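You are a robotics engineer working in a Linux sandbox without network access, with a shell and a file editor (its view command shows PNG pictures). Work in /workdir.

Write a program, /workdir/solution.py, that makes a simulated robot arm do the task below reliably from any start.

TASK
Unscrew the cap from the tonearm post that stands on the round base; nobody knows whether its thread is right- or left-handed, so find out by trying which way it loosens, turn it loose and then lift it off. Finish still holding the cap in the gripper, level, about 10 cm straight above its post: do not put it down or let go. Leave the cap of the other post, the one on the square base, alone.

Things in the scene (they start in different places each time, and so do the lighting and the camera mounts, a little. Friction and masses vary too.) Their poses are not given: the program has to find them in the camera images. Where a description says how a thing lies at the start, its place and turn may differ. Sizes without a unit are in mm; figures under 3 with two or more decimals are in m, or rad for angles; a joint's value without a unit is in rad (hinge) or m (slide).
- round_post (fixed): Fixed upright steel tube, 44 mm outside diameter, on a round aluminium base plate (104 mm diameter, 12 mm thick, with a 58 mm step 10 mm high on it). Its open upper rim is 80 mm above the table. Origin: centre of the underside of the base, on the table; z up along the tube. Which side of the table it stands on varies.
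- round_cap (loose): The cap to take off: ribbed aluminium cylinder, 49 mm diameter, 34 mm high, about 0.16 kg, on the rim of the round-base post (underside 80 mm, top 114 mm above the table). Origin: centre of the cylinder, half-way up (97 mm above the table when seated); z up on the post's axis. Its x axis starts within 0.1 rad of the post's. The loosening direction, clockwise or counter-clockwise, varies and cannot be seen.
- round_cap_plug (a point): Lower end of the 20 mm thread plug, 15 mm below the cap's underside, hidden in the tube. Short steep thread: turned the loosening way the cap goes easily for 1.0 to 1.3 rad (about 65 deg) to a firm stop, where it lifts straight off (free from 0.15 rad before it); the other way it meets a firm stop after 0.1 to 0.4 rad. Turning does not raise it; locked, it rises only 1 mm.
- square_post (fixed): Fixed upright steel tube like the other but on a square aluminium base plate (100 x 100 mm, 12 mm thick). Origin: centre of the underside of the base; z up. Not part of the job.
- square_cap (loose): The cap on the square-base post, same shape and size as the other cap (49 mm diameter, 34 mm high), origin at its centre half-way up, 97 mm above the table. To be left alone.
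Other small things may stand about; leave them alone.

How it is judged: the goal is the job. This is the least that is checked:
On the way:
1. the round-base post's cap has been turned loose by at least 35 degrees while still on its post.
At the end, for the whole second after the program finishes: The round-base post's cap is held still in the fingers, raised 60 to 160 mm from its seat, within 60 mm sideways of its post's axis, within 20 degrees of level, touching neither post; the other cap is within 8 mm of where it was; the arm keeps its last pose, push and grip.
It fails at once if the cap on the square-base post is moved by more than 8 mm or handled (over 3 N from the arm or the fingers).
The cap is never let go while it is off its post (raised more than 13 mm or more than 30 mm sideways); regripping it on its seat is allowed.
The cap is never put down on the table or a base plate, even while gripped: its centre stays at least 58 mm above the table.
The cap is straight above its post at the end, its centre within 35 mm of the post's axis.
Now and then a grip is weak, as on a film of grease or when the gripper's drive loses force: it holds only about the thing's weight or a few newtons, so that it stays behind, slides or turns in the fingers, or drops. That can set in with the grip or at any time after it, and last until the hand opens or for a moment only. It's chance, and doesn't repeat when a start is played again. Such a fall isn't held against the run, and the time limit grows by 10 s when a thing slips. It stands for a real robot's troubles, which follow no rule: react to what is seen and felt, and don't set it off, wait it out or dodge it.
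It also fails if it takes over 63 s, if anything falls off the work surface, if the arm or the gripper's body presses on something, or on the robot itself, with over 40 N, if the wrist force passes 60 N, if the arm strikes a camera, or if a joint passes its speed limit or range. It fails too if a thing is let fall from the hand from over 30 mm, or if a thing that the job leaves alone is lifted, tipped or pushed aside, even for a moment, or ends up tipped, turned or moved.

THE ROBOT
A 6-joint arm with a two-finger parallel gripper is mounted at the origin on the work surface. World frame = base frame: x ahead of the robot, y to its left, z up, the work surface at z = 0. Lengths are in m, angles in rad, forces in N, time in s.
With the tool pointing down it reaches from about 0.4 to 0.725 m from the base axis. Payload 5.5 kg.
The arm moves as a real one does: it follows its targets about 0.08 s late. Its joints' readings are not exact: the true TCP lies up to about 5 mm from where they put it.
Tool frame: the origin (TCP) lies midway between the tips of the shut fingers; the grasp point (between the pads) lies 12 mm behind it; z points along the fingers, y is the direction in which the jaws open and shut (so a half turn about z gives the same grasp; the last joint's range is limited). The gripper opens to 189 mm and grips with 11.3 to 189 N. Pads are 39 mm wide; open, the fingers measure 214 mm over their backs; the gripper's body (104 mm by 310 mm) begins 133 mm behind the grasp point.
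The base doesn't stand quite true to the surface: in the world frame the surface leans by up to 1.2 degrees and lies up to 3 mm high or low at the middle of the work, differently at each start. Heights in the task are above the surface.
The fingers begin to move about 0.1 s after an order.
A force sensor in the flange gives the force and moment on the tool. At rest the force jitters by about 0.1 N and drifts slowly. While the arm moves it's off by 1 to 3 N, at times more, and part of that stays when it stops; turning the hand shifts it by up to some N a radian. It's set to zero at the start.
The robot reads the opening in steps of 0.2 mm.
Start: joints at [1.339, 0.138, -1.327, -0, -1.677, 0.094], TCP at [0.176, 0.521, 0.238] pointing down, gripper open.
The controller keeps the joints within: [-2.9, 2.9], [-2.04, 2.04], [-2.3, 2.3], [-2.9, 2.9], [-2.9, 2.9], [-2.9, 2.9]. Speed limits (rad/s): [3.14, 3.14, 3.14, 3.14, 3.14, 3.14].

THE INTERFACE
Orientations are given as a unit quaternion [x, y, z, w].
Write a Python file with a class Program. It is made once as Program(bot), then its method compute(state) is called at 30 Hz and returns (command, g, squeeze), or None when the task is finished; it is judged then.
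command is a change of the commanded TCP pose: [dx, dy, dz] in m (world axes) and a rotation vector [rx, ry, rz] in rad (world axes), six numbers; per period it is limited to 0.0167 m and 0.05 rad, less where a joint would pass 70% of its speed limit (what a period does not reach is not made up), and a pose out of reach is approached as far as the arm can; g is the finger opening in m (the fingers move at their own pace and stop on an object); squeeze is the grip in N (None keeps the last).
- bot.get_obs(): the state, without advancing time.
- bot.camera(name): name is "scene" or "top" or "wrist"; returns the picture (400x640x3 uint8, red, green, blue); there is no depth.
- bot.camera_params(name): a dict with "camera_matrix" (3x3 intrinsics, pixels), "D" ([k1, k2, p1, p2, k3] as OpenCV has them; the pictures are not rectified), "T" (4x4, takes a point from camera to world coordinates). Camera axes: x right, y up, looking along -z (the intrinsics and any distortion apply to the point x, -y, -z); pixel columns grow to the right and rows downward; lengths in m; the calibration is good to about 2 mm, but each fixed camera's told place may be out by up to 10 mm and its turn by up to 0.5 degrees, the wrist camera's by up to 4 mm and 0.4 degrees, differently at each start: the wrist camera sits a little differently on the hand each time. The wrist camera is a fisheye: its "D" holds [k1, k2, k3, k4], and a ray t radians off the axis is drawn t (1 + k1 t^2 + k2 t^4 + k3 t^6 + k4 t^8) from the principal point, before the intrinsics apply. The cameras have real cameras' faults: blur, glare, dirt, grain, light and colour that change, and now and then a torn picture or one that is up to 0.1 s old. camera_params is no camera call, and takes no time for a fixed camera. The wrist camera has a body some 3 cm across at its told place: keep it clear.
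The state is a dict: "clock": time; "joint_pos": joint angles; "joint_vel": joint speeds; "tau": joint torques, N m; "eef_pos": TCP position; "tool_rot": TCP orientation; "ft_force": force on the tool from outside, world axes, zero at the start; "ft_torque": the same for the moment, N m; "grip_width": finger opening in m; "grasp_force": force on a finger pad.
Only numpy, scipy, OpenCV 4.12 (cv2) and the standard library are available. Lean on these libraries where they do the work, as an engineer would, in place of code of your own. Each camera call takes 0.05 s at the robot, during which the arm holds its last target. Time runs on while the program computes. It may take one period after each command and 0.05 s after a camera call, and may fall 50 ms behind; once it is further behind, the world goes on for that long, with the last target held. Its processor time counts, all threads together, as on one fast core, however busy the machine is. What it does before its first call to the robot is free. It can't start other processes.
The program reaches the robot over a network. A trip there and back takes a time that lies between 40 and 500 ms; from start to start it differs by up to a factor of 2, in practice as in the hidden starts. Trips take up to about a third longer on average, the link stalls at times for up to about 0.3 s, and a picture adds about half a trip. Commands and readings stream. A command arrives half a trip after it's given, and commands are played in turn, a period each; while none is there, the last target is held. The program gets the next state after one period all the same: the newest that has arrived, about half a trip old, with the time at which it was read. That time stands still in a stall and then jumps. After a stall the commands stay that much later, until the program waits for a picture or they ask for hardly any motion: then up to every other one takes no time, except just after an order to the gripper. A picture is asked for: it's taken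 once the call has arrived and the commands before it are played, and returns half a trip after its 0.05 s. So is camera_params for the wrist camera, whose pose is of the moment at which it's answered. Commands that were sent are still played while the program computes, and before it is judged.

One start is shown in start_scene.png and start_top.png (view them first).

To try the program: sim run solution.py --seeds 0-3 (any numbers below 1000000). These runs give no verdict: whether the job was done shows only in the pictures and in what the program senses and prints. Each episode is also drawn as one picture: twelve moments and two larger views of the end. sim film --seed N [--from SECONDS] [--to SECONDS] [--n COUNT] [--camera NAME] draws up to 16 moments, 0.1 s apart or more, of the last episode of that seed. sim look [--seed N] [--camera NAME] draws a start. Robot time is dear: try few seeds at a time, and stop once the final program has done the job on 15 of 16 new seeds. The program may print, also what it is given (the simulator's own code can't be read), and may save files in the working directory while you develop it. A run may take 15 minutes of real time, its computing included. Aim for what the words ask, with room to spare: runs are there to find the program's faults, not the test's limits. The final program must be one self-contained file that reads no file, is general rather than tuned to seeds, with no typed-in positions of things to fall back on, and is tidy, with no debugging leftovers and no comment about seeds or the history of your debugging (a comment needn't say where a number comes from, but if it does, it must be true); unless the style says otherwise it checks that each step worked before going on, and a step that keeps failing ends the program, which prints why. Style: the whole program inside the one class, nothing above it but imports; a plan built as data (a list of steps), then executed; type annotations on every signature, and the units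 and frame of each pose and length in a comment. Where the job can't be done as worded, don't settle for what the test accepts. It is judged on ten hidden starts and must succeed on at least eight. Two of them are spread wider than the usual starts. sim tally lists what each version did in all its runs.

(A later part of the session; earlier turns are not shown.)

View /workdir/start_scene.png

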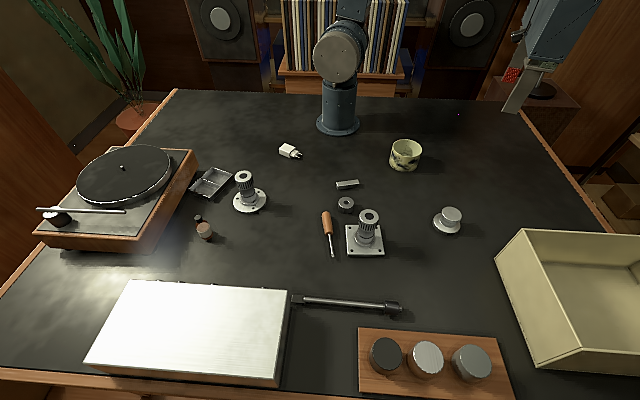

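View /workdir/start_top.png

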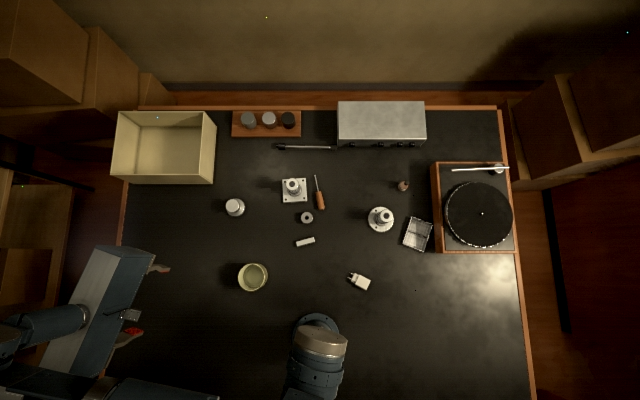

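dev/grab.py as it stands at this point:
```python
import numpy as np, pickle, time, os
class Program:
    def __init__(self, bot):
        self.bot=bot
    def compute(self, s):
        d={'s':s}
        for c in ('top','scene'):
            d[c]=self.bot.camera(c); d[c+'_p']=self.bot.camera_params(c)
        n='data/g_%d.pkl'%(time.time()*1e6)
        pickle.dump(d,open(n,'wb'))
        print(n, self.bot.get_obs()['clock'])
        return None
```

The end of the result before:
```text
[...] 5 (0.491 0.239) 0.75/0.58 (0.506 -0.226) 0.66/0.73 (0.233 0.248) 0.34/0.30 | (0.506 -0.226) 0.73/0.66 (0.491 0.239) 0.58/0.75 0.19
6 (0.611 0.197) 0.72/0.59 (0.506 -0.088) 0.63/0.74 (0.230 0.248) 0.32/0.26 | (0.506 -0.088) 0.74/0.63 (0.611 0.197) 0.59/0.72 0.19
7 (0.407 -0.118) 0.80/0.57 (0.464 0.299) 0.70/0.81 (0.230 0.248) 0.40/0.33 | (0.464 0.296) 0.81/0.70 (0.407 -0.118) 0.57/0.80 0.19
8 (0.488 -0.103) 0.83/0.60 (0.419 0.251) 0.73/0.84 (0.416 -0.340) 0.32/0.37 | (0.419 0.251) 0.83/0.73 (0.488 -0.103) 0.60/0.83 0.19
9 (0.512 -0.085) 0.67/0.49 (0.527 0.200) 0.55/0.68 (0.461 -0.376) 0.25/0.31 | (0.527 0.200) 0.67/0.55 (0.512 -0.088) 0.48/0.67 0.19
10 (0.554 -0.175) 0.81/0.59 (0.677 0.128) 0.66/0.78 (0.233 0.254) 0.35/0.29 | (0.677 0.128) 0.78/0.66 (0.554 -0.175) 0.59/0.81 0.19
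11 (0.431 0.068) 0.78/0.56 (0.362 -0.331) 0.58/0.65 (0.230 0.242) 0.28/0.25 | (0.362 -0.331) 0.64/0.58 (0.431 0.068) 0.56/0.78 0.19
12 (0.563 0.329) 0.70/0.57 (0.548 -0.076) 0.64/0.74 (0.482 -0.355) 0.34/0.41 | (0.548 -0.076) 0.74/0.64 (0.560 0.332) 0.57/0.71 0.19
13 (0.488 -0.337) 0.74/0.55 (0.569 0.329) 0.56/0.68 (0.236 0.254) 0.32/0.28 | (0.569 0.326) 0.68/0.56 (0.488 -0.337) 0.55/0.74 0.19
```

```bash
cd /workdir; cat > dev/e1.py <<'E'
import numpy as np,cv2,pickle,time
from scipy import ndimage as ni
from scipy.spatial.transform import Rotation as Rot
def proj(p,P):
    T=p['T'];c=(P.reshape(-1,3)-T[:3,3])@T[:3,:3]*[1,-1,-1]
    K=p['camera_matrix']
    return (c[:,:2]/c[:,2:]*[K[0,0],K[1,1]]+K[:2,2]).reshape(P.shape[:-1]+(2,)).astype('f4')
h=.003
xs=np.arange(.2,.85,h);ys=np.arange(-.55,.55,h)
X,Y=np.meshgrid(xs,ys,indexing='ij')
def field(img,p,z):
    g=cv2.cvtColor(img,cv2.COLOR_RGB2GRAY).astype('f4')
    r=cv2.remap(g,proj(p,np.dstack([X,Y,X*0+z])),None,cv2.INTER_LINEAR,borderMode=cv2.BORDER_REPLICATE)
    r=cv2.GaussianBlur(r,(0,0),.8)
    gx,gy=np.gradient(r);m=np.hypot(gx,gy);e=3*np.median(m)+1
    return gx/(m+e),gy/(m+e)
n=28;U,V=np.mgrid[-n:n+1,-n:n+1]*h
def match(f,sd):
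    w=np.exp(-.5*(sd/(.7*h))**2);w/=w.sum();nx,ny=np.gradient(sd,h)
    return -(cv2.filter2D(f[0],-1,(w*nx).astype('f4'))+cv2.filter2D(f[1],-1,(w*ny).astype('f4')))
R=np.hypot(U,V)
def down(y): return Rot.from_euler('z',y)*Rot.from_euler('x',np.pi)
class Program:
    def __init__(s,bot):
        s.bot=bot;s.gen=s.run();s.g=.189;s.sq=20;s.log=[];s.pics=[];s.tag=''
    def compute(s,st):
        s.st=st
        try: c=next(s.gen)
        except StopIteration:
            n='data/g_%d.pkl'%(time.time()*1e6);pickle.dump((s.log,s.pics),open(n,'wb'));print(n);return None
        s.log.append(dict(st,p=s.p.copy(),yaw=s.yaw,g=s.g,sq=s.sq,tag=s.tag))
        return c,s.g,s.sq
    def pic(s,c):
        i=s.bot.camera(c);p=s.bot.camera_params(c);s.pics.append((c,i,p,s.bot.get_obs()));return i,p
    def to(s,p,y):
        c=np.r_[p-s.p,0,0,y-s.yaw];s.p=np.array(p);s.yaw=y;return c
    def wait(s,t):
        for _ in range(int(t*30)): yield np.zeros(6)
    def move(s,p,y,v=.3):
        pol=lambda p,y:np.array([np.hypot(*p[:2]),np.arctan2(p[1],p[0]),p[2],y])
        a,b=pol(s.p,s.yaw),pol(p,y);d=b-a
        T=1.5*max(np.linalg.norm(d[:3]*[1,max(a[0],b[0]),1])/v,abs(d[3])/1.3,.2);N=int(T*30)+1
        for k in range(1,N+1):
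            u=k/N;q=a+d*u*u*(3-2*u)
            yield s.to(np.array([q[0]*np.cos(q[1]),q[0]*np.sin(q[1]),q[2]]),q[3])
    def coarse(s):
        s.p=s.st['eef_pos'].copy();M=Rot.from_quat(s.st['tool_rot']).as_matrix();s.yaw=np.arctan2(M[1,0],M[0,0])
        rs=0
        for c in('top','scene'):
            i,p=s.pic(c)
            b=field(i,p,.012);k=field(i,p,.114)
            rs=rs+ni.maximum_filter(match(b,R-.052)+ni.maximum_filter((match(k,R-.0245)+match(k,.0105-R))/2,3),9)/4
        m=ni.gaussian_filter(rs,1.5);i=np.unravel_index(m.argmax(),m.shape);return X[i],Y[i]
    def run(s):
        x,y=s.coarse();az=np.arctan2(y,x)
        s.g=.13
        yield from s.move(np.array([x,y,.22]),az+np.pi/2)
        for dy in (np.pi/2,-np.pi/2,0):
            yield from s.move(np.array([x,y,.15]),az+dy)
            yield from s.wait(.4)
            s.pic('wrist');print(s.p,s.bot.get_obs()['eef_pos'],s.st['joint_pos'],s.st['ft_force'],s.st['ft_torque'])
E
cat > dev/run.sh <<'E'
#!/bin/bash
# usage: run.sh prog seeds prefix
sim run $1 --seeds $2 > o.txt; cat o.txt; python3 - $3 <<'P'
import re,os,sys
t=open('o.txt').read()
for b in re.split(r'(?m)^(?=seed \d+)',t):
    m=re.search(r'seed (\d+).*?(data/g_\d+.pkl)',b,re.S)
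    if m: os.rename(m[2],f'data/{sys.argv[1]}{m[1]}.pkl')
P
E
chmod +x dev/run.sh; dev/run.sh dev/e1.py 0-2 a
python3 - <<'E'
import pickle,cv2,numpy as np
cv2.imwrite('m1.png',np.vstack([np.hstack([p[1][...,::-1] for p in pickle.load(open(f'data/a{s}.pkl','rb'))[1][2:]]) for s in range(3)]))
E
```

View /workdir/m1.png

```text
seed 0: ran (11.92 s)
  peaks (forces smoothed over 0.04 s; joint_speed as a share of its limit): {'wrist_N': 5.17, 'joint_speed': 0.41}
  printed:
    [0.467 0.131 0.15 ] [0.46730434 0.13140114 0.15099384] [ 3.80003254e-01 -4.36933441e-02 -1.68905325e+00  1.10649380e-04
     -1.49386598e+00 -1.46439658e+00] [-4.61939712 -0.24302874  0.07459541] [-0.02699401  0.14373947 -0.00646975]
    [0.467 0.131 0.15 ] [0.46687425 0.13093149 0.15011834] [ 3.79474800e-01 -4.13771277e-02 -1.68994857e+00  1.24502449e-04
     -1.49358452e+00  1.67691095e+00] [  1.89281287 -13.43308507   0.24338348] [-0.47000053 -0.08236384 -0.1300101 ]
    [0.467 0.131 0.15 ] [0.46686987 0.13094176 0.1501345 ] [ 3.79499919e-01 -4.13486039e-02 -1.68990563e+00  1.13437770e-04
     -1.49359405e+00  1.06828379e-01] [ 5.72007273 -4.04111647  0.42584464] [-0.14981043 -0.21512994 -0.05547503]
    data/g_1799187647247814.pkl
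seed 1: ran (14.09 s)
  peaks (forces smoothed over 0.04 s; joint_speed as a share of its limit): {'wrist_N': 6.09, 'joint_speed': 0.41}
  printed:
    [ 0.689 -0.094  0.15 ] [ 0.68926606 -0.09372885  0.15073806] [-6.12934992e-02  5.50582438e-01 -9.86222446e-01  1.32395418e-04
     -1.60428622e+00 -1.49670643e+00] [0.63205806 0.49325915 0.30048403] [-0.02014437 -0.03351381 -0.00378512]
    [ 0.689 -0.094  0.15 ] [ 0.68910357 -0.09375675  0.15044435] [-6.13249668e-02  5.49232455e-01 -9.89508120e-01  1.22001350e-04
     -1.60284122e+00  1.64479535e+00] [-6.82532351  7.29565164 -0.09735302] [ 0.00800649  0.00217844 -0.15775052]
    [ 0.689 -0.094  0.15 ] [ 0.68904468 -0.09409139  0.15043349] [-6.18320322e-02  5.49242004e-01 -9.89511579e-01  1.02663804e-04
     -1.60285859e+00  7.45109089e-02] [-6.01967146  0.45177756  0.48984211] [-0.03046425  0.0071792  -0.04251573]
    data/g_1799187648614845.pkl
seed 2: ran (12.45 s)
  peaks (forces smoothed over 0.04 s; joint_speed as a share of its limit): {'wrist_N': 6.86, 'joint_speed': 0.41}
  printed:
    [0.617 0.173 0.15 ] [0.61721957 0.17328576 0.15068514] [ 3.53858683e-01  3.85584411e-01 -1.20686163e+00  1.19881383e-04
     -1.54873770e+00 -1.49049040e+00] [0.70241612 0.81136726 0.64818474] [-0.02446416 -0.02341836  0.0159904 ]
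    [0.617 0.173 0.15 ] [0.61707552 0.17322994 0.15040887] [ 3.53844450e-01  3.84306529e-01 -1.20981792e+00  1.15225071e-04
     -1.54746852e+00  1.65108786e+00] [-3.22702657  0.27386457 -0.00800857] [-0.01837569 -0.04787584 -0.01874983]
    [0.617 0.173 0.15 ] [0.61704383 0.17324963 0.1504115 ] [ 3.53873057e-01  3.84300899e-01 -1.20979448e+00  1.19035131e-04
     -1.54747404e+00  8.09928809e-02] [-0.88205201 -1.34269823  0.40567757] [-0.01321741 -0.03018903 -0.02041212]
    data/g_1799187647779320.pkl
seed 0 drawn, picture: /workdir/pics/film_17_0.png
seed 1 drawn, picture: /workdir/pics/film_17_1.png
seed 2 drawn, picture: /workdir/pics/film_17_2.png
3 run
```

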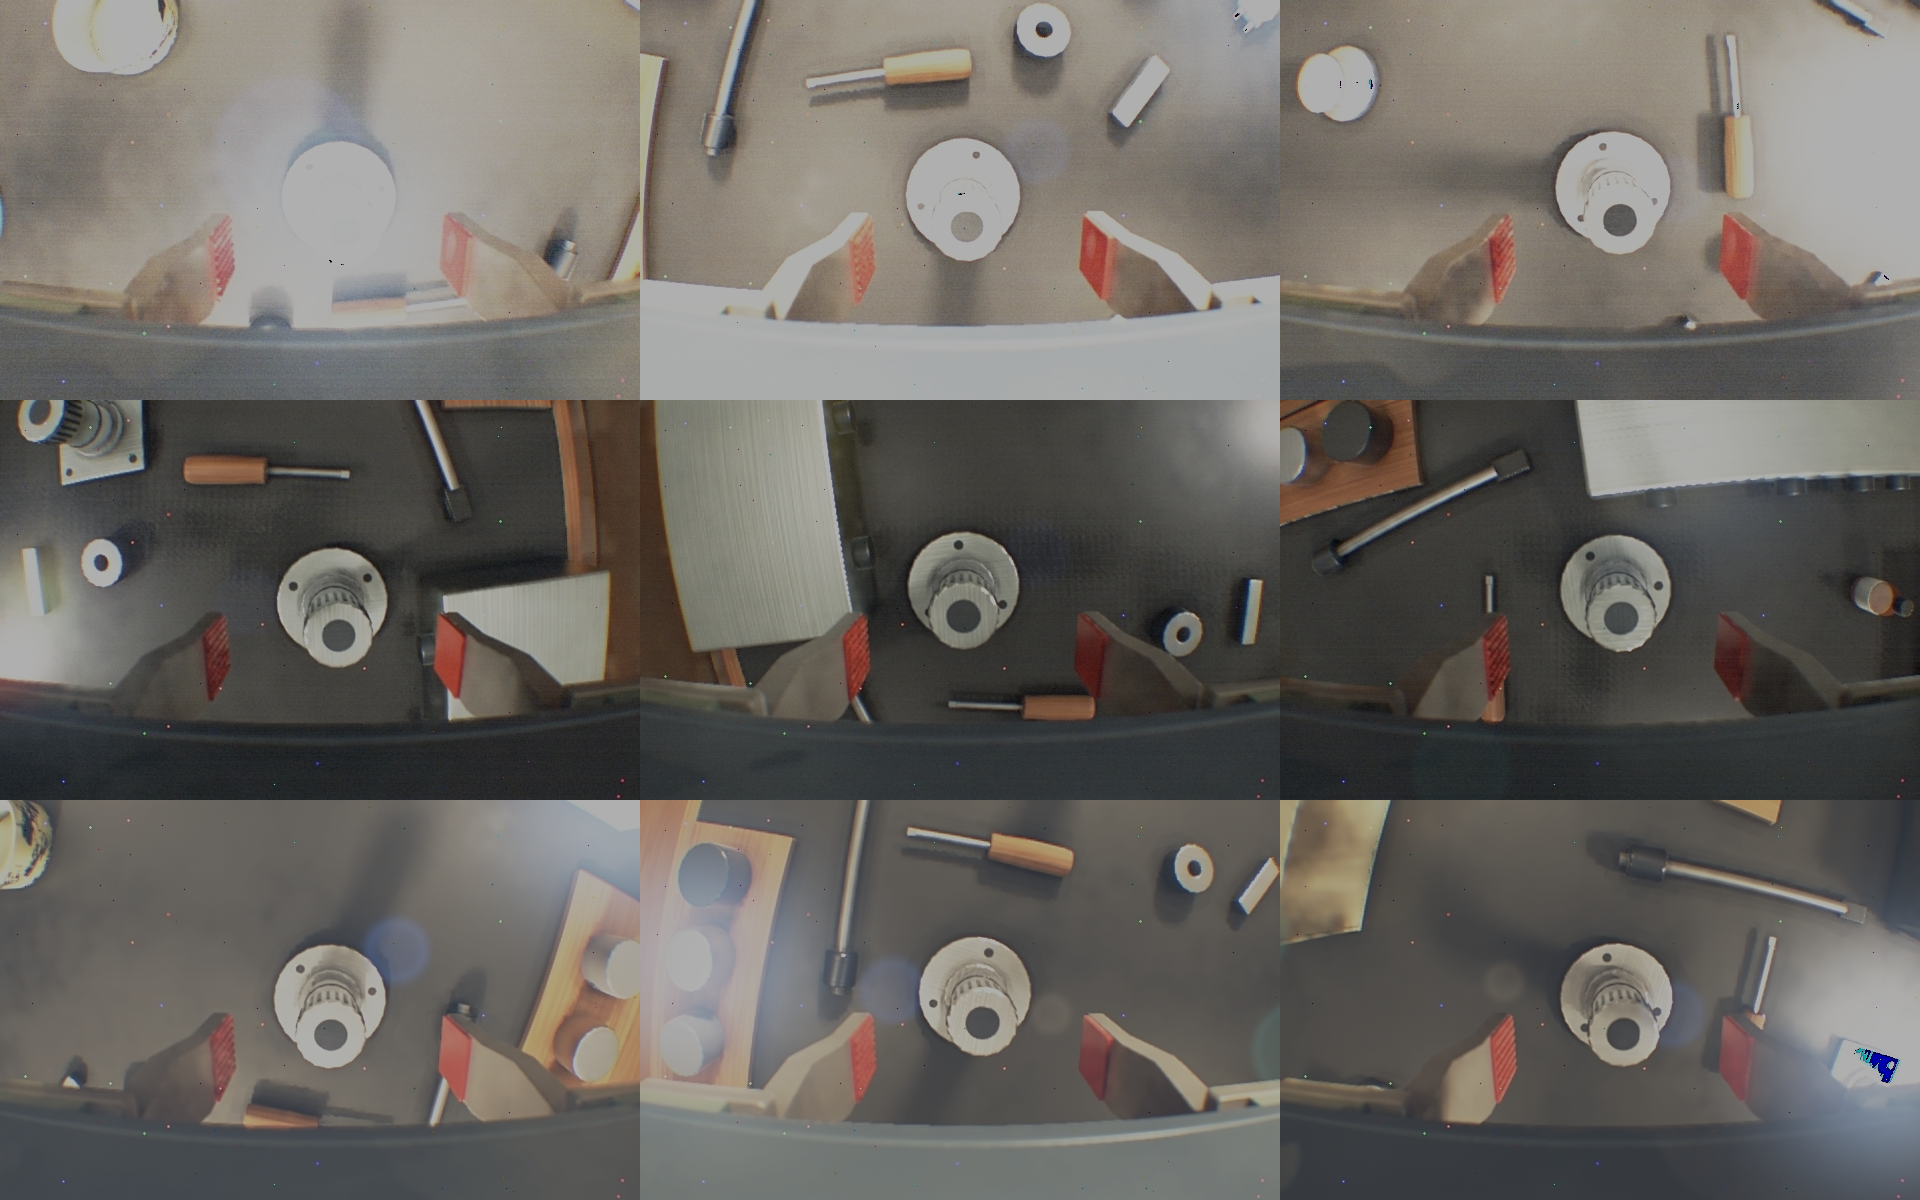

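```bash
cd /workdir; cat > dev/plot.py <<'E'
import numpy as np,cv2
COL=[(0,0,220),(0,150,0),(220,0,0),(0,0,0),(200,0,200)]
def panel(t,Y,name,W=1500,H=190):
    Y=np.array(Y,float).reshape(len(t),-1);im=np.full((H,W,3),255,'u1');lo,hi=Y.min(),Y.max()+1e-9
    x=60+(t-t[0])/(t[-1]-t[0])*(W-70)
    for k in range(int(t[0])+1,int(t[-1])+1):
        u=int(60+(k-t[0])/(t[-1]-t[0])*(W-70));cv2.line(im,(u,0),(u,H),(225,225,225));cv2.putText(im,str(k),(u,H-3),0,.35,(0,0,0))
    for v in list(np.linspace(lo,hi,5)):
        y=int(H-15-(v-lo)/(hi-lo)*(H-25));cv2.line(im,(60,y),(W,y),(225,225,225));cv2.putText(im,'%.3f'%v,(0,y+4),0,.38,(0,0,0))
    for k in range(Y.shape[1]):
        cv2.polylines(im,[np.c_[x,H-15-(Y[:,k]-lo)/(hi-lo)*(H-25)].astype('i4')],False,COL[k],1,cv2.LINE_AA)
    cv2.putText(im,name,(70,14),0,.5,(0,0,0));return im
if __name__=='__main__':
    import sys,pickle
    from scipy.spatial.transform import Rotation as Rot
    L=pickle.load(open(sys.argv[1],'rb'))[0];t0=float(sys.argv[2]) if len(sys.argv)>2 else 0;t1=float(sys.argv[3]) if len(sys.argv)>3 else 999
    L=[l for l in L if t0<=l['clock']<=t1];G=lambda k:np.array([l[k] for l in L]);t=G('clock')
    M=Rot.from_quat(G('tool_rot')).as_matrix();yaw=np.unwrap(np.arctan2(M[:,1,0],M[:,0,0]))
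    P=G('eef_pos')
    cv2.imwrite(sys.argv[4] if len(sys.argv)>4 else 'p.png',np.vstack([panel(t,G('ft_force'),'F'),panel(t,G('ft_torque')[:,:2],'Mxy'),panel(t,G('ft_torque')[:,2],'Mz'),panel(t,np.c_[yaw,G('yaw')],'yaw'),panel(t,1e3*np.c_[P[:,:2]-P[-1,:2],G('p')[:,:2]-P[-1,:2]],'xy mm'),panel(t,np.c_[P[:,2],G('p')[:,2]],'z'),panel(t,np.minimum(G('grip_width'),.056)*1e3,'width'),panel(t,np.c_[G('grasp_force'),G('sq')],'grip')]))
E
python3 dev/plot.py data/a0.pkl
cat > dev/fine.py <<'E'
import pickle,cv2,numpy as np
from scipy.spatial.transform import Rotation as Rot
np.set_printoptions(precision=3,suppress=True)
def proj(p,P):
    T=p['T'];c=(P.reshape(-1,3)-T[:3,3])@T[:3,:3]*[1,-1,-1]
    return cv2.fisheye.distortPoints((c[:,:2]/c[:,2:])[None],p['camera_matrix'],p['D']).reshape(P.shape[:-1]+(2,)).astype('f4')
rows=[]
for s in range(3):
    L,pics=pickle.load(open(f'data/a{s}.pkl','rb'));c=L[-1]['p'];row=[]
    h=.0004;X,Y=np.mgrid[-150:151,-150:151]*h
    for _,i,p,o in pics[2:]:
        r=cv2.remap(i,proj(p,np.dstack([X+c[0],Y+c[1],X*0+.114])),None,cv2.INTER_CUBIC);row.append(r[...,::-1])
        g=cv2.GaussianBlur(r.mean(2).astype('f4'),(0,0),1);gx,gy=np.gradient(g);m=np.hypot(gx,gy);e=3*np.median(m)+.5
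        best=[]
        for rad in np.arange(.009,.013,.0002):
            sd=(rad-np.hypot(X,Y))[110:191,110:191];w=np.exp(-.5*(sd/(.7*h))**2);w/=w.sum();nx,ny=np.gradient(sd,h)
            sc=-(cv2.filter2D(gx,-1,w*nx)+cv2.filter2D(gy,-1,w*ny));k=np.unravel_index(sc.argmax(),sc.shape);best.append((sc[k],rad*1e3,X[k]*1e3,Y[k]*1e3))
        print(s,np.array(max(best)))
    rows.append(np.hstack(row))
    G=lambda k:np.array([l[k] for l in L if l['p'][2]<.1501])
    M=Rot.from_quat(G('tool_rot')).as_matrix();y=np.unwrap(np.arctan2(M[:,1,0],M[:,0,0]));W=np.c_[G('ft_force'),G('ft_torque')]
    for A in (np.c_[y*0+1,np.cos(y),np.sin(y)],np.c_[y*0+1,y,np.cos(y),np.sin(y)],np.c_[y*0+1,y,np.cos(y),np.sin(y),y*np.cos(y),y*np.sin(y)]):
        print((W-A@np.linalg.lstsq(A,W)[0]).std(0))
cv2.imwrite('m1.png',np.vstack(rows))
E
python3 dev/fine.py
```

View /workdir/p.png

View /workdir/m1.png

```text
0 [  3.003   9.     11.2   -22.4  ]
0 [10.565 11.2    3.2    5.6  ]
0 [21.717 11.6    1.2   -4.   ]
[0.456 0.426 0.77  0.009 0.011 0.014]
[0.449 0.422 0.764 0.009 0.01  0.014]
[0.445 0.402 0.758 0.008 0.01  0.014]
1 [ 19.403  11.8     2.4   -11.2  ]
1 [15.145 12.     6.8   -3.6  ]
1 [16.148 12.     0.8   -5.6  ]
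[0.405 0.432 0.765 0.006 0.006 0.008]
[0.396 0.427 0.741 0.006 0.006 0.008]
[0.395 0.427 0.74  0.006 0.006 0.008]
2 [ 19.349  11.6     1.2   -10.4  ]
2 [19.966 11.8   -6.4    0.4  ]
2 [17.247 12.    -7.6   -9.2  ]
[0.46  0.404 0.809 0.006 0.007 0.016]
[0.453 0.404 0.806 0.006 0.007 0.016]
[0.44  0.402 0.797 0.006 0.007 0.016]
```

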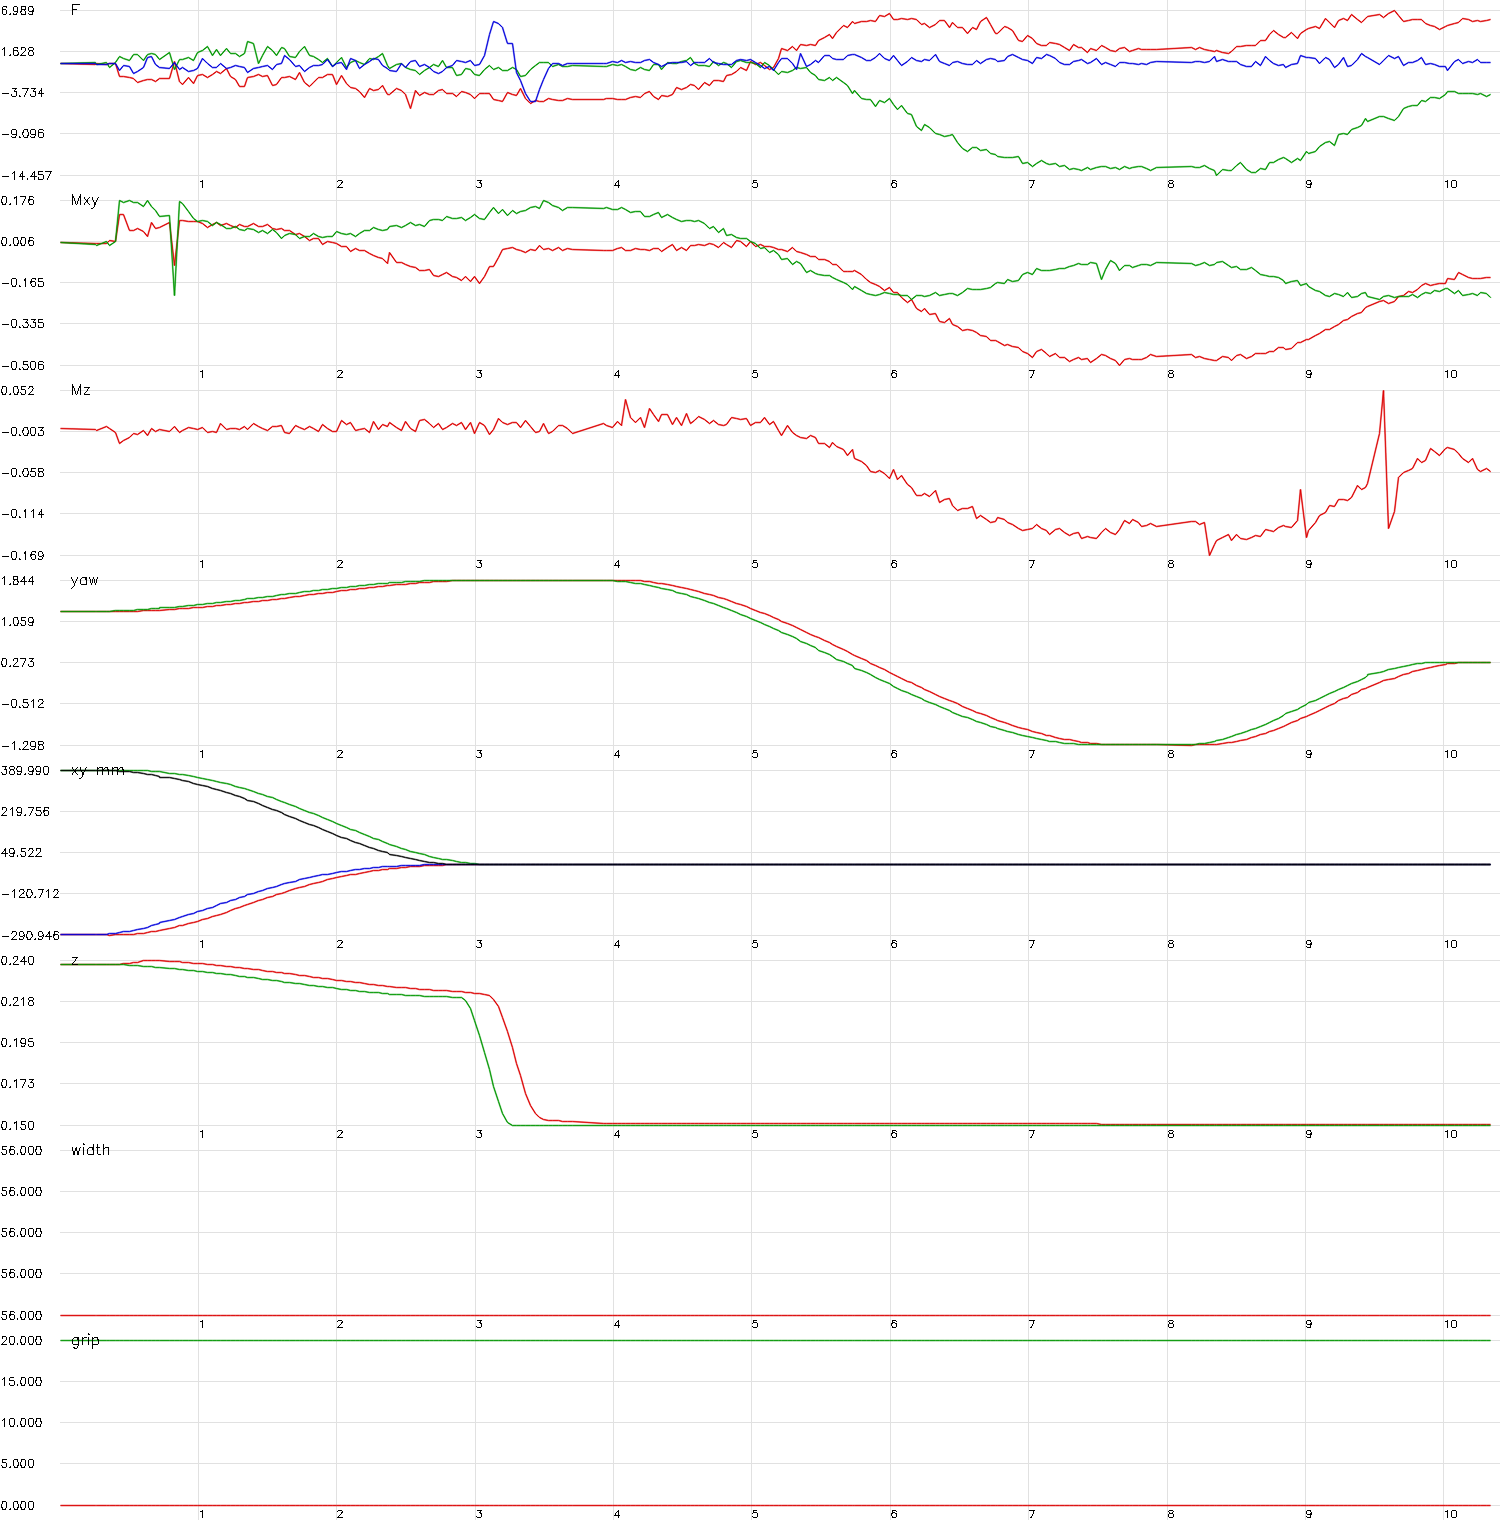

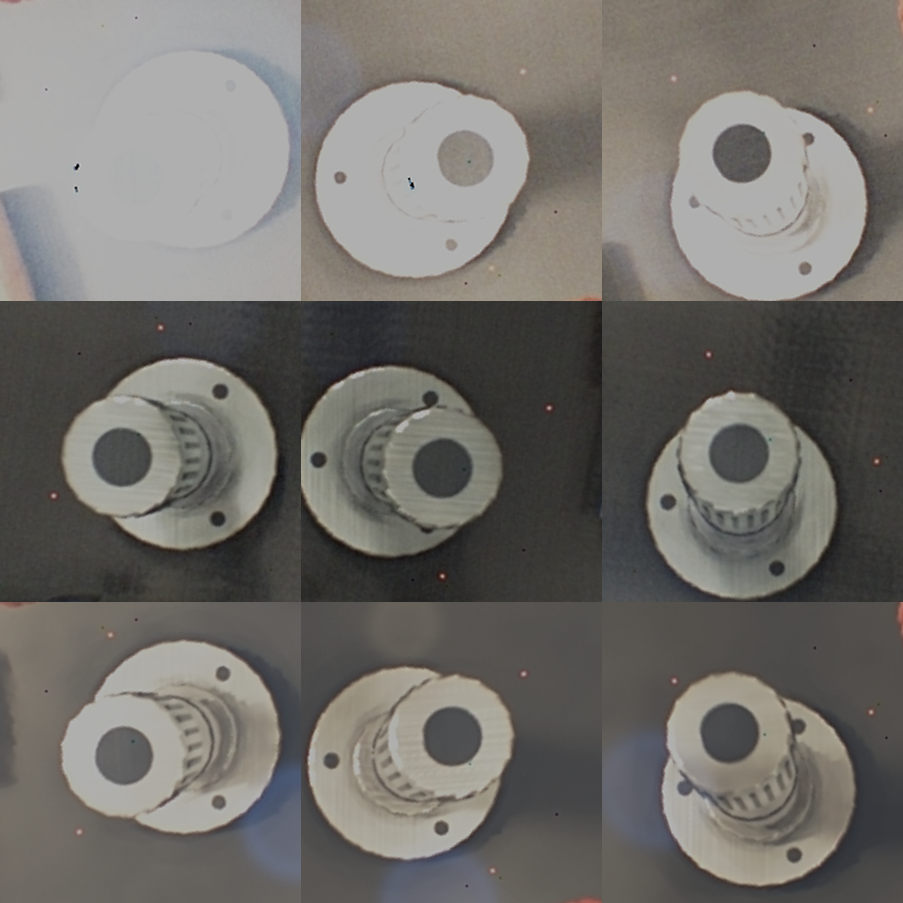

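```bash
cd /workdir; python3 - <<'E'
t=open('dev/e1.py').read()
t=t[:t.index('    def run(s):')]+'''
    def disc(s,c,z=.114):
        i,p=s.pic('wrist');h=.0005;X,Y=np.mgrid[-80:81,-80:81]*h
        P=np.dstack([X+c[0],Y+c[1],X*0+z]);T=p['T'];q=(P.reshape(-1,3)-T[:3,3])@T[:3,:3]*[1,-1,-1]
        m=cv2.fisheye.distortPoints((q[:,:2]/q[:,2:])[None],p['camera_matrix'],p['D']).reshape(P.shape[:-1]+(2,)).astype('f4')
        g=cv2.GaussianBlur(cv2.remap(i,m,None,cv2.INTER_CUBIC).mean(2),(0,0),1);gx,gy=np.gradient(g)
        sd=(.0118-np.hypot(X,Y))[50:111,50:111];w=np.exp(-.5*(sd/h)**2);w/=w.sum();nx,ny=np.gradient(sd,h)
        sc=-(cv2.filter2D(gx,-1,w*nx)+cv2.filter2D(gy,-1,w*ny));k=np.unravel_index(sc.argmax(),sc.shape)
        print(sc[k],X[k],Y[k]);return np.array([X[k]+c[0],Y[k]+c[1]])
    def W(s):
        M=Rot.from_quat(s.st['tool_rot']).as_matrix()
        return np.r_[s.st['ft_force'],s.st['ft_torque']]-np.array([1,M[0,0],M[1,0]])@s.B
    def comply(s,w=0):
        return s.to(s.p+np.clip(s.W()[:3]*.00006,-.002,.002)/30,s.yaw+w/30)
    def run(s):
        x,y=s.coarse();az=np.arctan2(y,x)
        s.g=.09;c=[]
        yield from s.move(np.array([x,y,.22]),az+np.pi/2)
        for dy in (np.pi/2,-np.pi/2):
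            yield from s.move(np.array([x,y,.15]),az+dy)
            yield from s.wait(.3)
            c.append(s.disc((x,y)))
        c=np.mean(c,0)
        yield from s.move(np.r_[c,.15],az)
        G=lambda k:np.array([l[k] for l in s.log if l['p'][2]<.1501][10:])
        M=Rot.from_quat(G('tool_rot')).as_matrix()
        s.B=np.linalg.lstsq(np.c_[M[:,0,0]*0+1,M[:,0,0],M[:,1,0]],np.c_[G('ft_force'),G('ft_torque')])[0]
        yield from s.move(np.r_[c,.084],az,.08)
        s.g=.062
        yield from s.wait(.6);s.pic('wrist')
        s.g=0;s.sq=12
        yield from s.wait(1)
        for k in range(45): yield s.comply()
        s.sq=40
        for k in range(25): yield s.comply()
        s.pic('wrist')
        for ax in range(3):
            for sg in (1,-1):
                yield s.to(s.p+np.eye(3)[ax]*.0004*sg,s.yaw)
                yield from s.wait(.6)
        y0=s.yaw
        for sg in (1,-1):
            while sg*s.W()[5]>-.6 and sg*(s.yaw-y0)<1.6 and np.linalg.norm(s.W()[:3])<30: yield s.comply(.3*sg)
            print('stop',s.yaw-y0,s.W())
            for k in range(15): yield s.comply()
            if abs(s.yaw-y0)>.8: break
        for k in range(8): yield s.comply(-.3*sg)
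        for k in range(15): yield s.comply()
        z=s.p[2]
        while s.p[2]<z+.1 and np.linalg.norm(s.W()[:3])<12: yield s.to(s.p+[0,0,(.01 if s.p[2]<z+.02 else .05)/30],s.yaw)
        yield from s.wait(1)
        s.pic('wrist');s.pic('scene')
'''
open('dev/e2.py','w').write(t)
E
dev/run.sh dev/e2.py 1-2 b; python3 dev/plot.py data/b1.pkl 12; python3 dev/plot.py data/b2.pkl 10 99 p2.png
python3 - <<'E'
import pickle,cv2,numpy as np
cv2.imwrite('m1.png',np.hstack([np.vstack([p[1][...,::-1] for p in pickle.load(open(f'data/b{s}.pkl','rb'))[1][4:]]) for s in (1,2)]))
E
```

View /workdir/p.png

View /workdir/p2.png

View /workdir/m1.png

```text
seed 1: ran (33.27 s)
  peaks (forces smoothed over 0.04 s; joint_speed as a share of its limit): {'wrist_N': 20.19, 'joint_speed': 0.41}
  printed:
    18.616281947091906 0.002 -0.0115
    14.94752210323075 0.007 -0.0035
    stop 1.3000000000000007 [12.6974716  -2.36547018 -0.83963506 -0.61006311 -3.90274975 -0.70945968]
    data/g_1799187885359260.pkl
seed 2: ran (30.05 s)
  peaks (forces smoothed over 0.04 s; joint_speed as a share of its limit): {'wrist_N': 30.44, 'joint_speed': 0.41}
  printed:
    18.412267806147142 0.0015 -0.0105
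    19.694554106351735 -0.006500000000000001 0.0005
    stop 0.19000000000000017 [ 1.53139529 -4.33503626 12.36288673 -1.39729026 -0.64860842 -0.63125025]
    stop -1.350000000000001 [19.24200498 18.95904971 -9.93361502  6.14702415 -6.23734683  0.62751586]
    data/g_1799187883536279.pkl
seed 1 drawn, picture: /workdir/pics/film_19_1.png
seed 2 drawn, picture: /workdir/pics/film_19_2.png
2 run
```

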